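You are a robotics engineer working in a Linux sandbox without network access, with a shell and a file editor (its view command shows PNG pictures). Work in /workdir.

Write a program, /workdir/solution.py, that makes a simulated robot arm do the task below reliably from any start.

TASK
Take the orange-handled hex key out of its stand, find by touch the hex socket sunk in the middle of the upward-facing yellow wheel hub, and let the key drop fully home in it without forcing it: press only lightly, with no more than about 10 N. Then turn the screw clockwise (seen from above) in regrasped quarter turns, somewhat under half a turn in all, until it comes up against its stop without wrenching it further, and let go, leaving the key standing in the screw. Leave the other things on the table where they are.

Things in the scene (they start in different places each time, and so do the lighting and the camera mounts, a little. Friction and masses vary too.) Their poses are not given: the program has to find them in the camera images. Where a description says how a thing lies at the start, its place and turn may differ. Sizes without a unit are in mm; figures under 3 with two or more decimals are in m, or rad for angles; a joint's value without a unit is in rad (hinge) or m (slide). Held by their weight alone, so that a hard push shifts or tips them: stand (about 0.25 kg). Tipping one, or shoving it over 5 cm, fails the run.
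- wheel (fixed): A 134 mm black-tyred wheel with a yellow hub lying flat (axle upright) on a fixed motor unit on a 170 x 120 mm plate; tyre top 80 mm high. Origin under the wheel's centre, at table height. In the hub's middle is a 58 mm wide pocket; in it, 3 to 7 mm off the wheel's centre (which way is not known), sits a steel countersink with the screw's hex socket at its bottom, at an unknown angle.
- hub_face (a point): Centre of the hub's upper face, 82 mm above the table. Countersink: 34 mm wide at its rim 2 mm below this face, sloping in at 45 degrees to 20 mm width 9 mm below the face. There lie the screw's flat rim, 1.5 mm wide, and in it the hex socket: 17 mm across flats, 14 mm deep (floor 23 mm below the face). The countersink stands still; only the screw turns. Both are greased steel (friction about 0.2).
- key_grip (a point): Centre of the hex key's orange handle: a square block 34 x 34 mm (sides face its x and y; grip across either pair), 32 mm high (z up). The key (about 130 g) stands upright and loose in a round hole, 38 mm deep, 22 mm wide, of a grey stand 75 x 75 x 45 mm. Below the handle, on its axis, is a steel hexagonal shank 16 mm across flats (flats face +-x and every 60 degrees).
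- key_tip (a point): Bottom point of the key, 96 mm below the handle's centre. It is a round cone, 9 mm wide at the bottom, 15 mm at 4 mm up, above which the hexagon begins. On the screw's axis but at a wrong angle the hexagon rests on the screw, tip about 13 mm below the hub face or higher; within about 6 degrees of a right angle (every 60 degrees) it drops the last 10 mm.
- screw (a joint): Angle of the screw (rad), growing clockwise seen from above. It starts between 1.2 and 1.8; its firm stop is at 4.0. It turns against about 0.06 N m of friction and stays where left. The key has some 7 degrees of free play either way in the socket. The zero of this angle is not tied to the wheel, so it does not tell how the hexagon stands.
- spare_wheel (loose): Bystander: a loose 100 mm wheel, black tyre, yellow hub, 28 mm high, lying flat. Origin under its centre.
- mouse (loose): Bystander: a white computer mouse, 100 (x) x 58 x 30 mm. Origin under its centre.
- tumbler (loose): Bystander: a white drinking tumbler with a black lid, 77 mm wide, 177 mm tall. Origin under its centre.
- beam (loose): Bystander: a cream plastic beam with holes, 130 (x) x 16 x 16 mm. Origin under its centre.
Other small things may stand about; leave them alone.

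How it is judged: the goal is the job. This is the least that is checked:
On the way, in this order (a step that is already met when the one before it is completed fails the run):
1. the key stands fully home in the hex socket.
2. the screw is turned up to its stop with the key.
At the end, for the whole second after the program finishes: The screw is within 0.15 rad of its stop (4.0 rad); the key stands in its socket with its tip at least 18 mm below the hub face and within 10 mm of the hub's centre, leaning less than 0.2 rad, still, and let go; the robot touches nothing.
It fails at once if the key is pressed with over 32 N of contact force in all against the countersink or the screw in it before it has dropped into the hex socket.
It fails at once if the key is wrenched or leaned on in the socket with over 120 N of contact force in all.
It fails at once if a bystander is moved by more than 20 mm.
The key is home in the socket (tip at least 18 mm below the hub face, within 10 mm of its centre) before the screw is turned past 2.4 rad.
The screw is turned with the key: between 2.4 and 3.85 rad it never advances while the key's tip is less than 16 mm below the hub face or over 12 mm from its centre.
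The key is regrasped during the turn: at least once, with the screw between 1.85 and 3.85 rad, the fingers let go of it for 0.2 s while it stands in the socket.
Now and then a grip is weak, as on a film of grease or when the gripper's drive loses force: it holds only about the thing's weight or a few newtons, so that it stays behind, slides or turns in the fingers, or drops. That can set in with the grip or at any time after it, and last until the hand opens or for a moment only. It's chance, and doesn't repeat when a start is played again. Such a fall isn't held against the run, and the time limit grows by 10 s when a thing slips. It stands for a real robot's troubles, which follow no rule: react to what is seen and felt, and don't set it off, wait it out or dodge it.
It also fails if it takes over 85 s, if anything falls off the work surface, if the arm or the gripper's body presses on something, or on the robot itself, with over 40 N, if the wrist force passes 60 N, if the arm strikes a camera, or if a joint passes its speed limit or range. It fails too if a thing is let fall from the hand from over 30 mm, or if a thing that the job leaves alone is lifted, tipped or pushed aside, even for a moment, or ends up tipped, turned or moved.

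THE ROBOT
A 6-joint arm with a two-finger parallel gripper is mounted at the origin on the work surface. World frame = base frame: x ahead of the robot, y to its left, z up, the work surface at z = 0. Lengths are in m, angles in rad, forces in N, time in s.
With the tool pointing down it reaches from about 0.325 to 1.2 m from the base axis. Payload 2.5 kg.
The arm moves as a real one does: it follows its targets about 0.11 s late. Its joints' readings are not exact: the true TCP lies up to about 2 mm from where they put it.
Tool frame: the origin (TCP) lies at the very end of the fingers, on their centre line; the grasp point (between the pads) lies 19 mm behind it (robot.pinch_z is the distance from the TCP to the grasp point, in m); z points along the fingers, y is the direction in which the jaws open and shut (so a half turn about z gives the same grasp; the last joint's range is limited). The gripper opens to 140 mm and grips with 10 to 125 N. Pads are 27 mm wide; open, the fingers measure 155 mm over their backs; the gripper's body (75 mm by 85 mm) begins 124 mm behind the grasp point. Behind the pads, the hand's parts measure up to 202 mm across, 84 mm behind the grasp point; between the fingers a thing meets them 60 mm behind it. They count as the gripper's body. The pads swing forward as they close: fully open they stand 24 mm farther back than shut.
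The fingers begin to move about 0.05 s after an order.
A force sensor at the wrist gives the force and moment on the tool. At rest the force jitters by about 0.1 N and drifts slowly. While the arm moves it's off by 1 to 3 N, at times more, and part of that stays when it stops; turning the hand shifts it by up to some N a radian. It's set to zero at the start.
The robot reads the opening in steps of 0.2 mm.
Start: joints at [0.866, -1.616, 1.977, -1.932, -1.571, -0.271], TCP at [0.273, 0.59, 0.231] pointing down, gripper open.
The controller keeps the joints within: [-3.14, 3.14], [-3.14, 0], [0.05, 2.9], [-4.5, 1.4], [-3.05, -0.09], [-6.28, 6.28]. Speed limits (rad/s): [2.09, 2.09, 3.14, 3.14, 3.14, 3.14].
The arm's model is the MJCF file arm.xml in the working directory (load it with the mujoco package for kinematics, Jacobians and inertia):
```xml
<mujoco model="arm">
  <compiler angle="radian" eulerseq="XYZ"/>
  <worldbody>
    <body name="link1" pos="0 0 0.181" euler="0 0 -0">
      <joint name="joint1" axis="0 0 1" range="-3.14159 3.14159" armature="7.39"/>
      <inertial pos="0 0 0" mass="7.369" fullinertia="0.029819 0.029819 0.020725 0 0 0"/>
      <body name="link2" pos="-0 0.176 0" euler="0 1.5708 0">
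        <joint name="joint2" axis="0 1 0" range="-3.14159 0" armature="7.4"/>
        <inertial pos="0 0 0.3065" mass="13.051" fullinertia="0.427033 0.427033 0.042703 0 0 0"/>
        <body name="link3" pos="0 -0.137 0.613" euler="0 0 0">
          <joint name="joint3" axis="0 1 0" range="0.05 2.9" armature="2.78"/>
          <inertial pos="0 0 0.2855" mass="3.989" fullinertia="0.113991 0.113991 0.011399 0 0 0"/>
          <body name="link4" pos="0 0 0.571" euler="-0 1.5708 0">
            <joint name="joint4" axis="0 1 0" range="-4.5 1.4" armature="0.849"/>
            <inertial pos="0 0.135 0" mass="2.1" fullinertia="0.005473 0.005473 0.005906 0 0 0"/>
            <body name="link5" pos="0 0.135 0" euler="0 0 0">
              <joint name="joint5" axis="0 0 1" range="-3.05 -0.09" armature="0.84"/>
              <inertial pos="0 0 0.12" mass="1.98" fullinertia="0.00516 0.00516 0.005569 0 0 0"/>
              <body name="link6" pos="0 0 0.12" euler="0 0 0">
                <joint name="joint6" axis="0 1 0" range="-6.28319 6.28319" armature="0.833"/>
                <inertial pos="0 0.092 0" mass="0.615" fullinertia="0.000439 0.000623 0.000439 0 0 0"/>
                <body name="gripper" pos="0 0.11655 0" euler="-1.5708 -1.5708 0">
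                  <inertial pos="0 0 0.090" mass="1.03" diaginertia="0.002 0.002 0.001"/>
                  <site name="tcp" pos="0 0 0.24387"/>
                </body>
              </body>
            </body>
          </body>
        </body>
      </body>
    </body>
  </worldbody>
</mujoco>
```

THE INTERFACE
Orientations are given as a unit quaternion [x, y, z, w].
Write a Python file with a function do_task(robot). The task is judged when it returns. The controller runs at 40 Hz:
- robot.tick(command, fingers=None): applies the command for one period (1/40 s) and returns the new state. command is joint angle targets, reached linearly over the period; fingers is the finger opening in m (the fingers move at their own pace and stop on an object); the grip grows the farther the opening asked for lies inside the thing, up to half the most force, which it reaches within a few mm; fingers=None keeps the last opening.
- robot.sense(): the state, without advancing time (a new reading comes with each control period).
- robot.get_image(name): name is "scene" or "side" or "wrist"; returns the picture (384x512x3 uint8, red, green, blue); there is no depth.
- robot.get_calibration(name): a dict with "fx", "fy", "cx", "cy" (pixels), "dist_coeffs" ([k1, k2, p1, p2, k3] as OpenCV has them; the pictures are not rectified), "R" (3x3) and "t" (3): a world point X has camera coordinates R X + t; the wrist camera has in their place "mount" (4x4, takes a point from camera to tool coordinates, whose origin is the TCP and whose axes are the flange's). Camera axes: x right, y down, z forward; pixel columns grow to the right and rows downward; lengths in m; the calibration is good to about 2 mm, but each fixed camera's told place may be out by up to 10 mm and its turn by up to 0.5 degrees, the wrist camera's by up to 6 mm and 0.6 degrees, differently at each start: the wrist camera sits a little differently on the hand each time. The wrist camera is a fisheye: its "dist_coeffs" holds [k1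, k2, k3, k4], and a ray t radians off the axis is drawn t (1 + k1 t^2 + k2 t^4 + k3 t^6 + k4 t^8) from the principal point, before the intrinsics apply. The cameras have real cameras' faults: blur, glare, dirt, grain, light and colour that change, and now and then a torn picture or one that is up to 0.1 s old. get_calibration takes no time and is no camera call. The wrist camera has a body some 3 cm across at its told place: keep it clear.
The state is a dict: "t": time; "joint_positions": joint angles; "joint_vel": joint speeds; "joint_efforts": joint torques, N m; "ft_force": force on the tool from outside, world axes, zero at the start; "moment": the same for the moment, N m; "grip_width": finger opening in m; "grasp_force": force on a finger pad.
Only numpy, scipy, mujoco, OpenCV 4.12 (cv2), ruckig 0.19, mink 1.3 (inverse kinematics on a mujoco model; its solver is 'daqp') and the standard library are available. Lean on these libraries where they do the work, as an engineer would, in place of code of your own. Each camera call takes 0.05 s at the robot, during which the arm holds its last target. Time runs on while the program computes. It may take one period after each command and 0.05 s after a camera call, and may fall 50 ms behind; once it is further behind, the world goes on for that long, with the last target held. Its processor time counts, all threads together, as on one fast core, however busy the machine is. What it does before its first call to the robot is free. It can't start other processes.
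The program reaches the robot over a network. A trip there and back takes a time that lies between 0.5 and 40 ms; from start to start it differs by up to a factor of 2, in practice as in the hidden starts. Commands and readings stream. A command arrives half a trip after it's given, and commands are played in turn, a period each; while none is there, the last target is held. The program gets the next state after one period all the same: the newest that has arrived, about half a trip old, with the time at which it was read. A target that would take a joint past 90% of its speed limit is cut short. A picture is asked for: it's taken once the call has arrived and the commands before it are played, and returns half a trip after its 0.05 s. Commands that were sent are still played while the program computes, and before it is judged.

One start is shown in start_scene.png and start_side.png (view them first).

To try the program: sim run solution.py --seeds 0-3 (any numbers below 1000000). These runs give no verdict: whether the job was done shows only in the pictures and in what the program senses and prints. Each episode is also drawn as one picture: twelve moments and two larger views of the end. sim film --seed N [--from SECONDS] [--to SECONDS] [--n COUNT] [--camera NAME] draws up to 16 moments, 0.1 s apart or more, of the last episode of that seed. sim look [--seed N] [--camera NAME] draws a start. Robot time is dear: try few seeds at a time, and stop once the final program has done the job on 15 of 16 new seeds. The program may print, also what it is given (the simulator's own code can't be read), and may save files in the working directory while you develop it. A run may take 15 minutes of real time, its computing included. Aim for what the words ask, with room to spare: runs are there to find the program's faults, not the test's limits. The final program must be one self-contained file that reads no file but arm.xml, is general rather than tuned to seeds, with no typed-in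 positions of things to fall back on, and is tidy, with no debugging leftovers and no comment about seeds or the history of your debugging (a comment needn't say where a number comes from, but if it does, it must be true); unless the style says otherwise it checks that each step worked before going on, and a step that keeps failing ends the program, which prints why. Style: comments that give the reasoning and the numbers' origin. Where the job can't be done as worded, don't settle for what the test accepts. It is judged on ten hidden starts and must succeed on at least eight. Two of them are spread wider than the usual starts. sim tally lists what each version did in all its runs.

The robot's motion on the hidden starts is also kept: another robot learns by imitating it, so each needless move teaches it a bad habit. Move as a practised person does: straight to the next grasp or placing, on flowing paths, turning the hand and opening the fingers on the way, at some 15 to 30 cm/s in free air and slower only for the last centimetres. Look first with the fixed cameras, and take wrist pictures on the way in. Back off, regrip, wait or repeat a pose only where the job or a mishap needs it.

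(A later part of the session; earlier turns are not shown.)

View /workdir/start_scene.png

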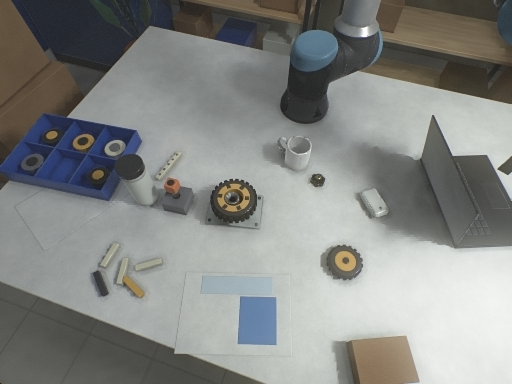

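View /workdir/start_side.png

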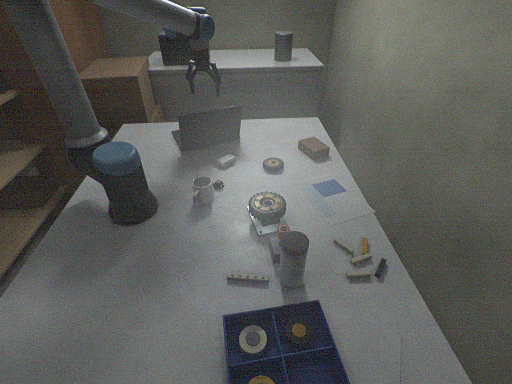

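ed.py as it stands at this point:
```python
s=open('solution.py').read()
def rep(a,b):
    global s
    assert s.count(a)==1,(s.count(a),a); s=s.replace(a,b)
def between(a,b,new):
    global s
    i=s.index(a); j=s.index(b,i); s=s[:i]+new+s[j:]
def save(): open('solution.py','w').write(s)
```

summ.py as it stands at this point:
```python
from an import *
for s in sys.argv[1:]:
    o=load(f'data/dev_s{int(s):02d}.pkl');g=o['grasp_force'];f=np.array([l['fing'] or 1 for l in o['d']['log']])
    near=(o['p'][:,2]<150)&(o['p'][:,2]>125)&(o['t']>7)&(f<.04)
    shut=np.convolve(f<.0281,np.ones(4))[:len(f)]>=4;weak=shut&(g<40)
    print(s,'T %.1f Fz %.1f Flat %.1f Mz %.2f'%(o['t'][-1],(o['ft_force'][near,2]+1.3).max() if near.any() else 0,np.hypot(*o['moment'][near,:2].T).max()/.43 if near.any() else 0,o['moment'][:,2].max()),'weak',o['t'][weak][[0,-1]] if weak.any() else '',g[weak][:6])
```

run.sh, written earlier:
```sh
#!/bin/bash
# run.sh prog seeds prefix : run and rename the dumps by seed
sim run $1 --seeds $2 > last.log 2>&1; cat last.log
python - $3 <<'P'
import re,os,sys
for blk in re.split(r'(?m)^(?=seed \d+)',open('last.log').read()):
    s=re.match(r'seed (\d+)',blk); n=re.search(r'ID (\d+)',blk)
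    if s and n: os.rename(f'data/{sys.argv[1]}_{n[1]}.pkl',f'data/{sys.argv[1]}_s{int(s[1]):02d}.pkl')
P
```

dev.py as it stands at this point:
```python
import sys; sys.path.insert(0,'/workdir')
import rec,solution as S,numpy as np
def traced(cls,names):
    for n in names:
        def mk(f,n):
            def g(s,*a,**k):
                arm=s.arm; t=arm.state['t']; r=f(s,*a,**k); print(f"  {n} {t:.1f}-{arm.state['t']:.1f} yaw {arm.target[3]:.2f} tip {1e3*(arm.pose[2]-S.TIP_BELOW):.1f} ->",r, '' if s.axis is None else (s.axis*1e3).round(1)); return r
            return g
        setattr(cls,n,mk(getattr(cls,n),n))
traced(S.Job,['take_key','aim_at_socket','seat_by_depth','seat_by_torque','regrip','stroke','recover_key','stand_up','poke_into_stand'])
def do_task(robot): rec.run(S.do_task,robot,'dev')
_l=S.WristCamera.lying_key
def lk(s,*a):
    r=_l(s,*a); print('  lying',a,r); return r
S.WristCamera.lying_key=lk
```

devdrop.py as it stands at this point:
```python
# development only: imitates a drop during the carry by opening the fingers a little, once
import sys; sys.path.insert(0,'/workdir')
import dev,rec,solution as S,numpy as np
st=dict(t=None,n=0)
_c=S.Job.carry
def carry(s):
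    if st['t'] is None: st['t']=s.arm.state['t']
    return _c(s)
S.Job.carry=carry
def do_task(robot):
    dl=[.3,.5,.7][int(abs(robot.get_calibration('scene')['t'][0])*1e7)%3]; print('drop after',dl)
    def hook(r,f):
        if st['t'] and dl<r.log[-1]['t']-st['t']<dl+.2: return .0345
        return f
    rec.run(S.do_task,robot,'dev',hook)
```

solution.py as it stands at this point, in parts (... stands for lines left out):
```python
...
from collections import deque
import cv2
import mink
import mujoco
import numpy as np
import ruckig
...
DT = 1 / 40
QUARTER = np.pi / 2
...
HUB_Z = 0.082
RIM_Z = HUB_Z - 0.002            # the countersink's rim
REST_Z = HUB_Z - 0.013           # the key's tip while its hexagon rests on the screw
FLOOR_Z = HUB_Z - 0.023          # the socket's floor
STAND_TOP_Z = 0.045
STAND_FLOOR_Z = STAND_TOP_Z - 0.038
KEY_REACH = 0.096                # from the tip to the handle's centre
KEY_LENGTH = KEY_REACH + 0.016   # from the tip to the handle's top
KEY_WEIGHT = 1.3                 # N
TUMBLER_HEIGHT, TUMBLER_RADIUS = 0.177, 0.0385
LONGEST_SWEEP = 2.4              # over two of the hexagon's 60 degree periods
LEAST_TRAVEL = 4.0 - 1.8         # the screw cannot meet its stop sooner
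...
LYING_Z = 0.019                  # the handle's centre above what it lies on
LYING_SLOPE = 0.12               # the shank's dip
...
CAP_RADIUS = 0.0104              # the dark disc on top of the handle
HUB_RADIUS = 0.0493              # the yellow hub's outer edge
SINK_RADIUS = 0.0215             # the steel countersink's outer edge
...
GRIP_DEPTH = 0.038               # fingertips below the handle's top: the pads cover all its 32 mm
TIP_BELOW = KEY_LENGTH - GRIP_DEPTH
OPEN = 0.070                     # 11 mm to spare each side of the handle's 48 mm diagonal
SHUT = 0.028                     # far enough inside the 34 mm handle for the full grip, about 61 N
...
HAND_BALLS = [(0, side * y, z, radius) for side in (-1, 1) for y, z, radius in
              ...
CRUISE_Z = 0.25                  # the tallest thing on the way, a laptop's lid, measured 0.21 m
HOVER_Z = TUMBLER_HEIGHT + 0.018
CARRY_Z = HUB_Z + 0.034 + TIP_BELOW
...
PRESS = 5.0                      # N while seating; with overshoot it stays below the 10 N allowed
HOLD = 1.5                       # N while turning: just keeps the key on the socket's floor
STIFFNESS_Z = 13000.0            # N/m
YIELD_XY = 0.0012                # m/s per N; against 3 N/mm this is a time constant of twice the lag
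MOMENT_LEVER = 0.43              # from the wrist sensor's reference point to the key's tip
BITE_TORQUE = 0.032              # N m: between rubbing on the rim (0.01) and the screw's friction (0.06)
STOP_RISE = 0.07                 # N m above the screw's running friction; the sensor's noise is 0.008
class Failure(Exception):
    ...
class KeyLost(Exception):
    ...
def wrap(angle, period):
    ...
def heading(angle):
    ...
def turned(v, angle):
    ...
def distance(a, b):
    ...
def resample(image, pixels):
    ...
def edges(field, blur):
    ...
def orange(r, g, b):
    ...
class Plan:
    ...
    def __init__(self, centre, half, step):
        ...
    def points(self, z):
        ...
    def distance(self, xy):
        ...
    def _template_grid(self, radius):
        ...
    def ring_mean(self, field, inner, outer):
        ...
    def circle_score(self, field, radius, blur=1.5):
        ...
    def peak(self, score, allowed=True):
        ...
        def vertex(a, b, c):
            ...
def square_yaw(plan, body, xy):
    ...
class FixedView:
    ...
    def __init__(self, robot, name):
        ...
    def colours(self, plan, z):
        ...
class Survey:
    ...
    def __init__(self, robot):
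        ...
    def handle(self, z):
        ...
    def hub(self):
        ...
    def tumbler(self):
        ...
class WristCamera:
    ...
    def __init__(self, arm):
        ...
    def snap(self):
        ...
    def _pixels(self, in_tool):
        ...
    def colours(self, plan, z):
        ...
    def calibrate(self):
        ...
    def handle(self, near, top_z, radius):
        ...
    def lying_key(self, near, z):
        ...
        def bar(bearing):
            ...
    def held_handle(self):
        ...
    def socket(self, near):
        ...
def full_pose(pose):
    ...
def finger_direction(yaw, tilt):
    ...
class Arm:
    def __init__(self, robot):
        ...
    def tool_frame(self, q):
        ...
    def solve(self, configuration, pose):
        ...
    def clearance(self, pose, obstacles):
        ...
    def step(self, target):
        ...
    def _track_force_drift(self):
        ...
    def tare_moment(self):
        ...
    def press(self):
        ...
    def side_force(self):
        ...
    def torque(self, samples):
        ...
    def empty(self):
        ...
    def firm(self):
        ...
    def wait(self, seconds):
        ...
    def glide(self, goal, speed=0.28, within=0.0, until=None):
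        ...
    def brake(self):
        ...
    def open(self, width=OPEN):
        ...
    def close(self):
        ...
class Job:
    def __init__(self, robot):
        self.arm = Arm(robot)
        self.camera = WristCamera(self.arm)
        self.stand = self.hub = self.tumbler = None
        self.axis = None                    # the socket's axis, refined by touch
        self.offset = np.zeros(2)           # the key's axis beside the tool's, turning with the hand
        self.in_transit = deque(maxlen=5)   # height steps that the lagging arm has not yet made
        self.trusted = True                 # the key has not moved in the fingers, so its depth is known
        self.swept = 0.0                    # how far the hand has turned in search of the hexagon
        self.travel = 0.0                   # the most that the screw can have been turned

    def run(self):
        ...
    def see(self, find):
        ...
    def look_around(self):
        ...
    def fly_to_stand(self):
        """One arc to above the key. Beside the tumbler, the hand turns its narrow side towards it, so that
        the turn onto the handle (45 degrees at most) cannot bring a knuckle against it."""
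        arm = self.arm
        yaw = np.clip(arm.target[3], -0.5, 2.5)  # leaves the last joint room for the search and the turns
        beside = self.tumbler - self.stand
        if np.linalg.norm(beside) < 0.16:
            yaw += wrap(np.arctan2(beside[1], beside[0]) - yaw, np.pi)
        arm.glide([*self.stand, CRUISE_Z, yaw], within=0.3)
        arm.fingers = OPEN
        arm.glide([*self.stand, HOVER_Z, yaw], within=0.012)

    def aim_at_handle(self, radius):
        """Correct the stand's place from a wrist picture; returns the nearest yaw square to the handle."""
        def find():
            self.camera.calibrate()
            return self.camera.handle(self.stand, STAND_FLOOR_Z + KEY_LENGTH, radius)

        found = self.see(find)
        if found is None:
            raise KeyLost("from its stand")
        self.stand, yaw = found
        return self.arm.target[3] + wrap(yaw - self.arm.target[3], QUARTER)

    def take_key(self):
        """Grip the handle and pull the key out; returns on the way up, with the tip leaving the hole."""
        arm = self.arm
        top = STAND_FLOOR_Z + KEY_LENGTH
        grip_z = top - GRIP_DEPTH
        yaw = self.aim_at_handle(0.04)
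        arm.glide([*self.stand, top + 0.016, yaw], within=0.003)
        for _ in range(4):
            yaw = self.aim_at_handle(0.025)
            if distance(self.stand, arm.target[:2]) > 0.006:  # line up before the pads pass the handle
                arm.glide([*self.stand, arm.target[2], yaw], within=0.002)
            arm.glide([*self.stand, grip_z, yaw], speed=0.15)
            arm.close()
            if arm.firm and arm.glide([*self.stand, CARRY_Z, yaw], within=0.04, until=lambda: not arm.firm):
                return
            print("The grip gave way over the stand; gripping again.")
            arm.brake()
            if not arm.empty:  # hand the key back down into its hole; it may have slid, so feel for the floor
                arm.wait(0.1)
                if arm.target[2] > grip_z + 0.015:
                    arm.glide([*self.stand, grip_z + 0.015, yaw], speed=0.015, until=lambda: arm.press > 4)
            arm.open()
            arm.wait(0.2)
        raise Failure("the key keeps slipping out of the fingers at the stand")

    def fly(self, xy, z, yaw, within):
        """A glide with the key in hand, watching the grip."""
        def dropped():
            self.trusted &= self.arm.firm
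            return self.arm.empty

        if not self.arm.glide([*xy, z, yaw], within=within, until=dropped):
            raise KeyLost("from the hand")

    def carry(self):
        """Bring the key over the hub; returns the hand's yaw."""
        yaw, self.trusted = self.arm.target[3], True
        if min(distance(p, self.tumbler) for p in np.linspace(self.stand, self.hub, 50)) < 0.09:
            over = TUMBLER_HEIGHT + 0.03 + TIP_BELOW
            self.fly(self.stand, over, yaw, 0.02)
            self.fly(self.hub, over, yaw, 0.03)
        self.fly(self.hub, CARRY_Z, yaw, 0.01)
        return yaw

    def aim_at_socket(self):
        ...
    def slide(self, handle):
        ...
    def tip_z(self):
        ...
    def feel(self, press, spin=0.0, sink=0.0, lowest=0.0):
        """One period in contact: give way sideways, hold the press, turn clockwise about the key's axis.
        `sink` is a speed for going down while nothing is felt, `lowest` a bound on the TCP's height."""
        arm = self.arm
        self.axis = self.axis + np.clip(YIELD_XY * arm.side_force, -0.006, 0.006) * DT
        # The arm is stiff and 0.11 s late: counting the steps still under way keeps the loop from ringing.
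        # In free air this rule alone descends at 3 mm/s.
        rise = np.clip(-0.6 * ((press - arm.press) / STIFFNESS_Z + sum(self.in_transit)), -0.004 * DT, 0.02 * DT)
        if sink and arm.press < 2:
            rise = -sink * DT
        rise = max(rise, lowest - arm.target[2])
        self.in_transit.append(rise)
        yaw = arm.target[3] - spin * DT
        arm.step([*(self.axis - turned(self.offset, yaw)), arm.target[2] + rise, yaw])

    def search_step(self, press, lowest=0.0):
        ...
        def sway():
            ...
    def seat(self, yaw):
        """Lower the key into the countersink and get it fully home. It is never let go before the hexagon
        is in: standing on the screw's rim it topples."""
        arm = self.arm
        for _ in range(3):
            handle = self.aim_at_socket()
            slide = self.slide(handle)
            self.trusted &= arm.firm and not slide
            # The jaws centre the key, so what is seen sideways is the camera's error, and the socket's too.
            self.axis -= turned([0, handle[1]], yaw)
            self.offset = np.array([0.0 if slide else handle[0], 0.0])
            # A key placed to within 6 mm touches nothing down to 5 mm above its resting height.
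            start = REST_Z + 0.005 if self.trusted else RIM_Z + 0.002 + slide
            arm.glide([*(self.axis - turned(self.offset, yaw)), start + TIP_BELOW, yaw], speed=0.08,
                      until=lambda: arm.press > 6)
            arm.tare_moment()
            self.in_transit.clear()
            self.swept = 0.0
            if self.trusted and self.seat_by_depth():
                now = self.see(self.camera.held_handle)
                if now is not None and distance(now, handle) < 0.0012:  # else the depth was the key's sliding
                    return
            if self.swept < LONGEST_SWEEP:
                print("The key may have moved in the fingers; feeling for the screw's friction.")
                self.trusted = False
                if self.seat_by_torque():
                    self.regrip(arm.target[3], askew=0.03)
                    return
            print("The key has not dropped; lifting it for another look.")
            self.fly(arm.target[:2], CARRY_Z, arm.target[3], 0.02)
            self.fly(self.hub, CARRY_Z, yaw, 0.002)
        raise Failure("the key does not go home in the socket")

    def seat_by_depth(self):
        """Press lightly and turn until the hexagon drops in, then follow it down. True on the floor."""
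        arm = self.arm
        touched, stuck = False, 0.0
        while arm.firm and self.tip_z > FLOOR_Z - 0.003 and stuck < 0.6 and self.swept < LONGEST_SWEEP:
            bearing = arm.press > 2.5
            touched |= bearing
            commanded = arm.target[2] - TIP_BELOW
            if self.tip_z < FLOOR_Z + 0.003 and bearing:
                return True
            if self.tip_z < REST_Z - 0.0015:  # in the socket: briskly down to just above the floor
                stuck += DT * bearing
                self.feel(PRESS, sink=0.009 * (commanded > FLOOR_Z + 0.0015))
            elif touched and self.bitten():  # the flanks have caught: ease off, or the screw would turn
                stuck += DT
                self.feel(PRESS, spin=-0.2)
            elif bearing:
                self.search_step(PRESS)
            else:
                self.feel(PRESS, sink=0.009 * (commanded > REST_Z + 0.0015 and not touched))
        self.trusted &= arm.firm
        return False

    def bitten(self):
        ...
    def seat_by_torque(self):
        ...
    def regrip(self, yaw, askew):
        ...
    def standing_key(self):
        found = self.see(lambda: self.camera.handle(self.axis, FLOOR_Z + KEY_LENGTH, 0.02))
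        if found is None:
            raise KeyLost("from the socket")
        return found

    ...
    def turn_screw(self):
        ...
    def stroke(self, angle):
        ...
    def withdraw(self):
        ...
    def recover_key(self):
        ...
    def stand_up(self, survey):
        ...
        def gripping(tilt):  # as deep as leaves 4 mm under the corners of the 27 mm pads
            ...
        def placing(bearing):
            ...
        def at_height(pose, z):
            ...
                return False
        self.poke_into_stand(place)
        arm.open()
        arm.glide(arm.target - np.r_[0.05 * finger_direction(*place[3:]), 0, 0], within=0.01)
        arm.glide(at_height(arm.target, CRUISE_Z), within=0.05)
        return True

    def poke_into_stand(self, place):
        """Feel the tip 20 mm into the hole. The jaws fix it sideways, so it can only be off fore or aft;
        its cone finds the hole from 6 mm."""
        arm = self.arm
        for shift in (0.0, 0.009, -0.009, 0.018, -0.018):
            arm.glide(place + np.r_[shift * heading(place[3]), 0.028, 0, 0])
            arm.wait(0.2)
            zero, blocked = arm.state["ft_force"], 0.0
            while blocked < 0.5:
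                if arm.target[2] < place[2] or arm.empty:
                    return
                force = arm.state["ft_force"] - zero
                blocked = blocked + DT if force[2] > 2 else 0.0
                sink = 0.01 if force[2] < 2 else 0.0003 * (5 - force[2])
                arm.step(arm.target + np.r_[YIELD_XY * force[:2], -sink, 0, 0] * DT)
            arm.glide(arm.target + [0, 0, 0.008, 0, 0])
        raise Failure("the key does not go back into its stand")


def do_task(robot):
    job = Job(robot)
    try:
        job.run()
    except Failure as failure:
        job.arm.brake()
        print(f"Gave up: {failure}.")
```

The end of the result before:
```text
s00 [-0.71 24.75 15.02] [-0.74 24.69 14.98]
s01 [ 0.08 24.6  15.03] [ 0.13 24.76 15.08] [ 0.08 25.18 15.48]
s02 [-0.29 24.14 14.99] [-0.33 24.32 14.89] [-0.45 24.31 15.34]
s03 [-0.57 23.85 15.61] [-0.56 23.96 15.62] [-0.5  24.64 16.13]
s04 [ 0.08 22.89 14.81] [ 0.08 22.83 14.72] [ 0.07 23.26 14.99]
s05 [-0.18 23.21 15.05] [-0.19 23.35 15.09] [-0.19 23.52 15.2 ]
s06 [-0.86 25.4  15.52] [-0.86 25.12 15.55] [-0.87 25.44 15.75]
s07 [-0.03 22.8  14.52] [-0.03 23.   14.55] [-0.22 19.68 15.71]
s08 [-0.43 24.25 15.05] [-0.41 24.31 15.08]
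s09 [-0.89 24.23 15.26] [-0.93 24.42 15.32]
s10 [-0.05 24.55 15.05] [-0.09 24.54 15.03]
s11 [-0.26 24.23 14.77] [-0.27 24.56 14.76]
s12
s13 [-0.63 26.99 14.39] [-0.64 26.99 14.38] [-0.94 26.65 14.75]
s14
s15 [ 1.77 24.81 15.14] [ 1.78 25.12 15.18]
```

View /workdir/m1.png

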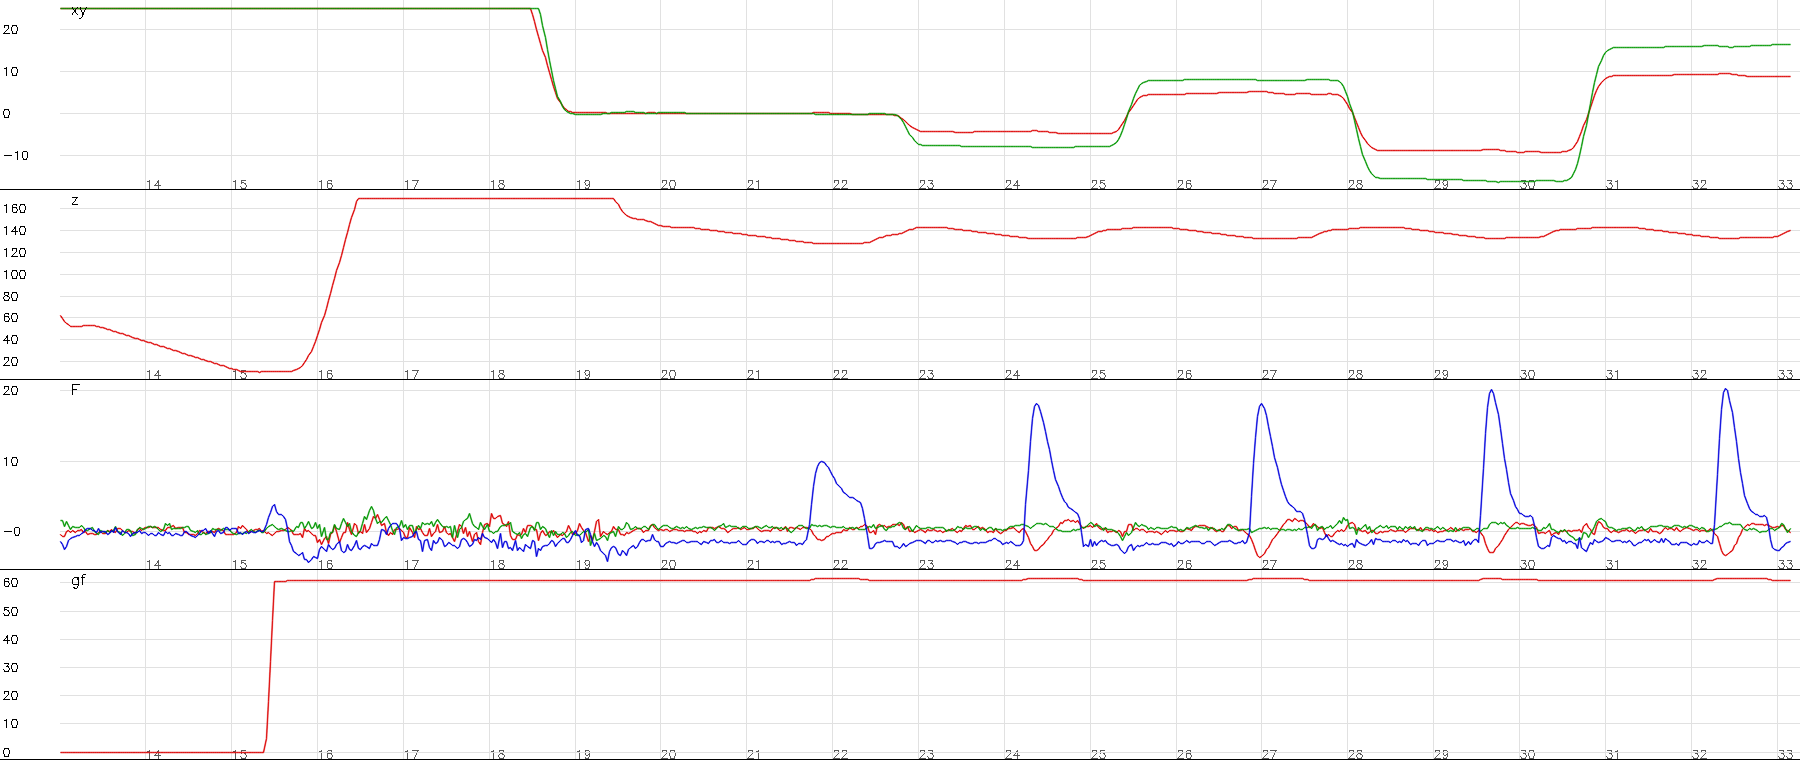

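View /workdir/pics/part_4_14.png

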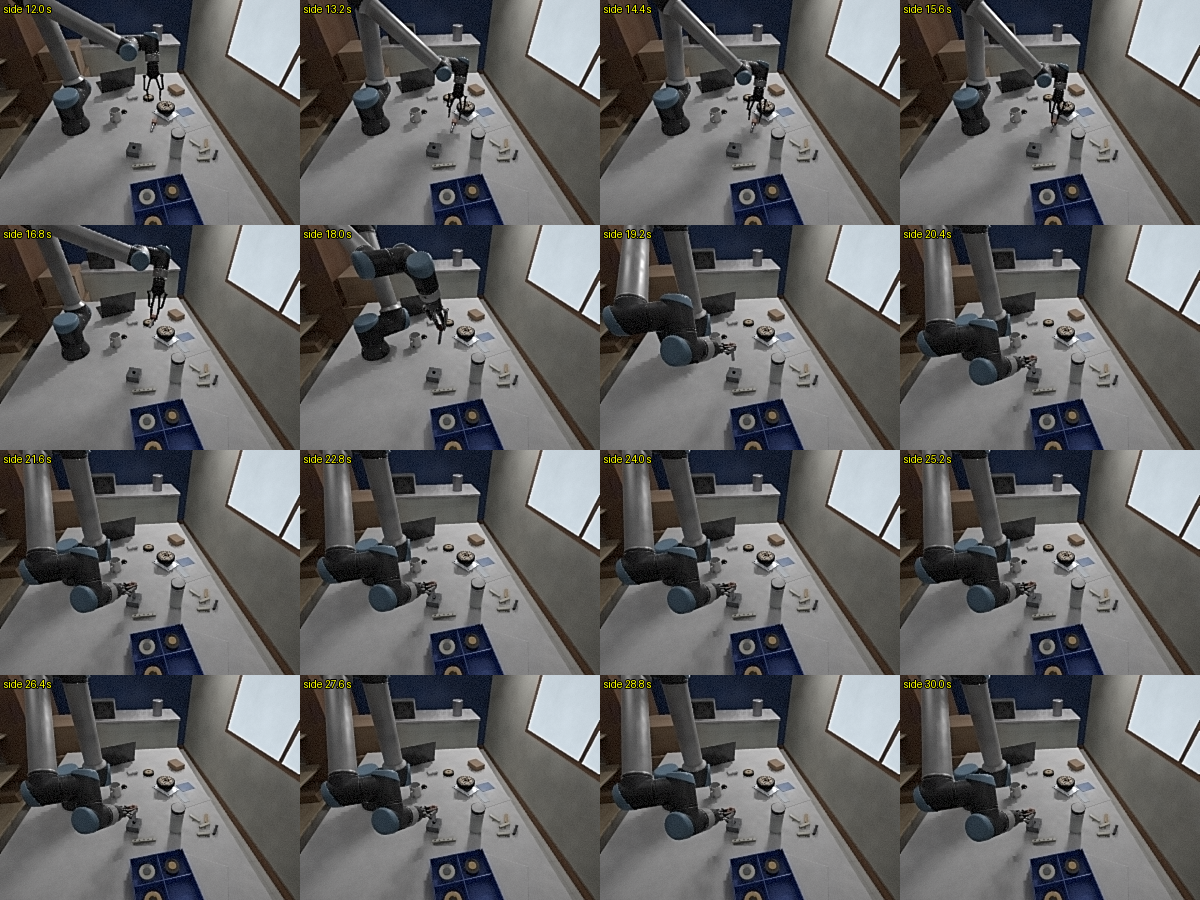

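```bash
cd /workdir; python - <<'E'
from ed import *
rep("""        self.axis = None                    # the socket's axis, refined by touch
""","""        self.untouched = True               # the key still stands as it was found, upright in its hole
        self.lean = 0.0                     # how far ahead of its tip the gripped key's top is
        self.axis = self.seen_axis = None   # the socket's axis: refined by touch, and as it was seen
""")
rep("np.clip(arm.target[3], -0.5, 2.5)","np.clip(arm.target[3], 1.0, 2.5)")
between("    def aim_at_handle(","    def fly(self",'''    def aim_at_handle(self, radius):
        """From a wrist picture: the place of the handle's top and the nearest yaw square to it."""
        def find():
            self.camera.calibrate()
            return self.camera.handle(self.stand, STAND_FLOOR_Z + KEY_LENGTH, radius)

        found = self.see(find)
        if found is None:
            raise KeyLost("from its stand")
        if self.untouched:
            self.stand = found[0]
        return found[0], self.arm.target[3] + wrap(found[1] - self.arm.target[3], QUARTER)

    def take_key(self):
        """Grip the handle and pull the key out; returns on the way up, with the tip leaving the hole."""
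        arm = self.arm
        top_z = STAND_FLOOR_Z + KEY_LENGTH
        grip_z = top_z - GRIP_DEPTH
        xy, yaw = self.aim_at_handle(0.04)
        arm.glide([*xy, top_z + 0.016, yaw], within=0.003)
        for _ in range(4):
            xy, yaw = self.aim_at_handle(0.03)
            if distance(xy, arm.target[:2]) > 0.006:  # line up before the pads pass the handle
                arm.glide([*xy, arm.target[2], yaw], within=0.002)
            arm.glide([*xy, grip_z, yaw], speed=0.15)
            # After a mishap the key leans in its hole, about a point 91 mm below its top. Jaws centred on
            # the hole take out the sideways part of that; the fore-and-aft part stays in the grip.
            ahead, aside = turned(xy - self.stand, -yaw)
            self.lean = np.clip(ahead, -0.015, 0.015) * KEY_LENGTH / 0.091
            if abs(aside) > 0.002:
                xy = xy - turned([0, np.clip(aside, -0.013, 0.013)], yaw)
                arm.glide([*xy, grip_z, yaw])
            arm.close()
            self.untouched = False
            if arm.firm and arm.glide([*xy, CARRY_Z, yaw], within=0.04, until=lambda: not arm.firm):
                return
            print("The grip gave way over the stand; gripping again.")
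            arm.brake()
            if not arm.empty:  # hand the key back down into its hole; it may have slid, so feel for the floor
                arm.wait(0.1)
                if arm.target[2] > grip_z + 0.015:
                    arm.glide([*xy, grip_z + 0.015, yaw], speed=0.015, until=lambda: arm.press > 4)
            arm.open()
            arm.wait(0.2)
        raise Failure("the key keeps slipping out of the fingers at the stand")

''')
rep("self.fly(self.stand, over, yaw, 0.02)","self.fly(self.arm.target[:2], over, yaw, 0.02)")
rep('''        # The arm is stiff and 0.11 s late''','''        # The picture is good to 2.5 mm. What touch adds beyond that is the key sitting askew in the fingers.
        stray = self.axis - self.seen_axis
        excess = stray * max(0.0, 1 - 0.0025 / (np.linalg.norm(stray) + 1e-9))
        self.axis, self.offset = self.axis - excess, self.offset - turned(excess, -arm.target[3])
        # The arm is stiff and 0.11 s late''')
between("            self.axis -= turned([0, handle[1]], yaw)","            arm.tare_moment()",'''            self.axis = self.seen_axis = self.axis - turned([0, handle[1]], yaw)
            self.offset = np.array([(0.0 if slide else handle[0]) - self.lean, 0.0])
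            start = HUB_Z + slide + (0.0 if self.trusted else 0.002)  # from here on it could touch
            arm.glide([*(self.axis - turned(self.offset, yaw)), start + TIP_BELOW, yaw], speed=0.1,
                      until=lambda: arm.press > 6)
''')
rep("self.feel(PRESS, sink=0.009 * (commanded > REST_Z + 0.0015 and not touched))","self.feel(PRESS, sink=0.012 * (commanded > REST_Z + 0.0015 and not touched))")
rep("            touched |= bearing\n","            touched |= bearing or np.linalg.norm(arm.side_force) > 1.0\n")
rep('''        if found is None:
            return False
        centre''','''        if found is None:
            raise Failure("the fallen key is not to be seen lying flat")
        centre''')
between("    def poke_into_stand(","\n\ndef do_task",'''    def poke_into_stand(self, place):
        """Feel the tip 20 mm into the hole. The jaws fix it sideways, so it is mostly off fore or aft. The cone
        finds the hole from 6 mm but the hexagon only passes within 2 mm, so a blocked key is moved in circles."""
        arm = self.arm
        for shift in (0.0, 0.012, -0.012):
            arm.glide(place + np.r_[shift * heading(place[3]), 0.025, 0, 0])
            arm.wait(0.2)
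            zero, blocked = arm.state["ft_force"], 0.0
            while blocked < 3.0:
                if arm.target[2] < place[2] or arm.empty:
                    return
                force = arm.state["ft_force"] - zero
                sideways, sink = YIELD_XY * force[:2], 0.0003 * (3 - force[2])
                if force[2] > 1:
                    blocked += DT
                    sideways += min(0.013, 0.013 * blocked) * heading(5 * blocked)  # a radius of 2.6 mm
                else:
                    sink = 0.005 if arm.target[2] > place[2] + 0.013 else 0.012
                arm.step(arm.target + np.r_[sideways, -sink, 0, 0] * DT)
            arm.glide(np.r_[arm.target[:2], place[2] + 0.025, place[3:]])
        raise Failure("the key does not go back into its stand")
''')
save()
E
sed -i 's/dl=\[.3,.5,.7\]/dl=[.35,.45,.55]/' devdrop.py
sed -i "s/'' if s.axis is None else (s.axis\*1e3).round(1))/'' if s.axis is None else (s.axis*1e3).round(1),(s.offset*1e3).round(1))/" dev.py
./run.sh devdrop.py 13-16 dev | grep -v drawn;python summ.py 13 14 15 16
```

```text
seed 13: ran (53.08 s, 0.05 s of it while the program computed)
  peaks (forces smoothed over 0.04 s; joint_speed as a share of its limit): {'wrist_N': 9.39, 'joint_speed': 0.69}
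  printed:
    drop after 0.45
      take_key 3.9-6.3 yaw 1.33 tip 53.4 -> None  [0. 0.]
    The key was lost from the hand.
      lying (array([ 0.4998, -0.1417]), 0.019) (array([ 0.5038, -0.1496]), np.float64(4.727543274607283))
      poke_into_stand 19.5-23.6 yaw -1.57 tip 42.1 -> None  [0. 0.]
      stand_up 8.4-24.7 yaw -1.57 tip 106.7 -> True  [0. 0.]
      recover_key 7.0-26.9 yaw 0.84 tip 131.8 -> None  [0. 0.]
      take_key 26.9-30.0 yaw 1.56 tip 53.4 -> None  [0. 0.]
      aim_at_socket 31.9-32.4 yaw 1.56 tip 106.5 -> [-0.0013  0.0002] [626.1  72.8] [0. 0.]
      seat_by_depth 33.0-39.1 yaw 1.13 tip 62.3 -> False [624.9  71.1] [ 5.4 -1. ]
    The key may have moved in the fingers; feeling for the screw's friction.
      seat_by_torque 39.1-41.8 yaw 0.94 tip 59.4 -> True [625.6  72. ] [ 6.2 -0.9]
      regrip 41.8-42.8 yaw 0.94 tip 59.3 -> None [625.6  72. ] [0. 0.]
      stroke 42.8-43.5 yaw 0.33 tip 59.3 -> slipped [625.9  71.3] [0. 0.]
    The turn was cut short (slipped); gripping again.
      regrip 43.5-44.7 yaw 0.47 tip 59.3 -> None [625.9  71.3] [0. 0.]
      stroke 44.7-45.9 yaw -0.60 tip 59.4 -> done [626.3  70.6] [0. 0.]
      regrip 45.9-47.8 yaw 0.97 tip 59.4 -> None [626.3  70.6] [0. 0.]
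      stroke 47.8-50.7 yaw 0.07 tip 59.4 -> stop [626.3  70.3] [0.  0.2]
    Done: stop felt after 2.75 rad; the key stands, leaning 0.01 rad.
    ID 1583029
seed 14: ran (54.14 s, 0.06 s of it while the program computed)
  peaks (forces smoothed over 0.04 s; joint_speed as a share of its limit): {'wrist_N': 8.23, 'joint_speed': 0.69}
  printed:
    drop after 0.55
      take_key 3.6-6.0 yaw 0.98 tip 51.5 -> None  [0. 0.]
    The key was lost from the hand.
      lying (array([ 0.5251, -0.0681]), 0.019) (array([ 0.5263, -0.0737]), np.float64(4.341082929368836))
      poke_into_stand 19.4-24.2 yaw -2.09 tip 42.1 -> None  [0. 0.]
      stand_up 8.2-25.2 yaw -2.09 tip 105.2 -> True  [0. 0.]
      recover_key 6.9-27.9 yaw 0.85 tip 130.0 -> None  [0. 0.]
      take_key 27.9-30.9 yaw 1.02 tip 51.5 -> None  [0. 0.]
      aim_at_socket 32.7-33.1 yaw 1.02 tip 107.1 -> [-0.0026 -0.    ] [652.8  79.2] [0. 0.]
      seat_by_depth 33.7-38.7 yaw 0.67 tip 66.8 -> False [650.8  78.3] [ 1.9 -0.5]
    The key may have moved in the fingers; feeling for the screw's friction.
      seat_by_torque 38.7-42.4 yaw 0.46 tip 59.5 -> True [651.8  78.6] [ 2.6 -0.8]
      regrip 42.4-43.3 yaw 0.46 tip 59.4 -> None [651.8  78.6] [0. 0.]
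      stroke 43.3-45.1 yaw -1.24 tip 59.4 -> done [653.1  79. ] [0. 0.]
      regrip 45.1-47.0 yaw 0.33 tip 59.4 -> None [653.1  79. ] [0. 0.]
      stroke 47.0-47.8 yaw -0.05 tip 59.4 -> slipped [653.4  78.6] [0. 0.]
    The turn was cut short (slipped); gripping again.
      regrip 47.8-49.0 yaw 0.04 tip 59.3 -> None [653.4  78.6] [0. 0.]
      stroke 49.0-51.8 yaw -0.65 tip 59.4 -> stop [653.3  77.8] [0. 0.]
    Done: stop felt after 2.92 rad; the key stands, leaning 0.01 rad.
    ID 1832000
seed 15: ran (51.91 s, 0.11 s of it while the program computed)
  peaks (forces smoothed over 0.04 s; joint_speed as a share of its limit): {'wrist_N': 10.75, 'joint_speed': 0.69}
  printed:
    drop after 0.55
    The grip gave way over the stand; gripping again.
      take_key 3.8-8.9 yaw 1.12 tip 49.6 -> None  [0. 0.]
    The key was lost from the hand.
      lying (array([ 0.5129, -0.0854]), 0.019) (array([ 0.512, -0.094]), np.float64(4.158393371101242))
      poke_into_stand 22.6-26.8 yaw -2.09 tip 42.5 -> None  [0. 0.]
      stand_up 11.2-27.8 yaw -2.09 tip 103.9 -> True  [0. 0.]
      recover_key 9.8-30.5 yaw 0.85 tip 130.2 -> None  [0. 0.]
      take_key 30.5-33.4 yaw 0.94 tip 49.6 -> None  [0. 0.]
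      aim_at_socket 35.1-35.5 yaw 0.94 tip 107.7 -> [-0.0033 -0.0002] [549.3  62.4] [0. 0.]
      seat_by_depth 36.2-42.7 yaw 0.38 tip 59.4 -> True [547.1  61.6] [-3.2 -0.6]
      stroke 42.7-44.6 yaw -1.42 tip 59.4 -> done [549.7  64.5] [-3.2 -0.6]
      regrip 44.6-46.6 yaw 0.15 tip 59.4 -> None [549.7  64.5] [0. 0.]
      stroke 46.6-49.5 yaw -0.91 tip 59.4 -> stop [551.4  62.5] [0. 0.]
    Done: stop felt after 2.71 rad; the key stands, leaning 0.03 rad.
    ID 1587092
seed 16: ran (51.75 s, 0.05 s of it while the program computed)
  peaks (forces smoothed over 0.04 s; joint_speed as a share of its limit): {'wrist_N': 10.54, 'joint_speed': 0.69}
  printed:
    drop after 0.55
    The grip gave way over the stand; gripping again.
      take_key 3.2-8.0 yaw 1.70 tip 53.4 -> None  [0. 0.]
    The key was lost from the hand.
      lying (array([ 0.5351, -0.0308]), 0.019) (array([ 0.5328, -0.0398]), np.float64(-0.28353829205036163))
      poke_into_stand 20.7-26.4 yaw 0.52 tip 42.4 -> None  [0. 0.]
      stand_up 10.2-27.4 yaw 0.52 tip 104.4 -> True  [0. 0.]
      recover_key 8.8-28.8 yaw 1.87 tip 135.0 -> None  [0. 0.]
      take_key 28.8-31.3 yaw 2.08 tip 53.4 -> None  [0. 0.]
      aim_at_socket 32.4-32.8 yaw 2.08 tip 106.5 -> [-0.0002  0.0004] [578.8  73.1] [0. 0.]
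      seat_by_depth 33.4-38.3 yaw 1.64 tip 65.2 -> False [578.9  71.2] [-0.4  0. ]
    The key may have moved in the fingers; feeling for the screw's friction.
      seat_by_torque 38.3-41.0 yaw 1.77 tip 59.3 -> True [579.   71.7] [ 0.3 -0.4]
      regrip 41.0-41.8 yaw 1.77 tip 59.4 -> None [579.   71.7] [0. 0.]
      stroke 41.8-43.5 yaw 0.14 tip 59.4 -> done [579.6  71.4] [0. 0.]
      regrip 43.5-45.4 yaw 1.71 tip 59.4 -> None [579.6  71.4] [0. 0.]
      stroke 45.4-49.4 yaw 0.47 tip 59.4 -> stop [579.2  71.2] [0. 0.]
    Done: stop felt after 3.10 rad; the key stands, leaning 0.01 rad.
    ID 1791404
4 run
13 T 51.7 Fz 9.3 Flat 6.0 Mz 0.18 weak [  7.03  43.45] [ 0.00  0.00  0.00  0.00  0.00  0.00]
14 T 52.7 Fz 9.0 Flat 5.5 Mz 0.32 weak [  6.89  47.79] [ 0.00  0.00  0.00  0.00  0.00  0.00]
15 T 50.5 Fz 14.4 Flat 4.7 Mz 0.17 weak [  5.89  10.32] [ 25.36  10.76   7.42   6.24   5.88   5.61]
16 T 50.3 Fz 10.2 Flat 5.6 Mz 1.97 weak [ 5.32  9.33] [ 25.44  10.63   5.60   4.26   3.87   3.67]
```

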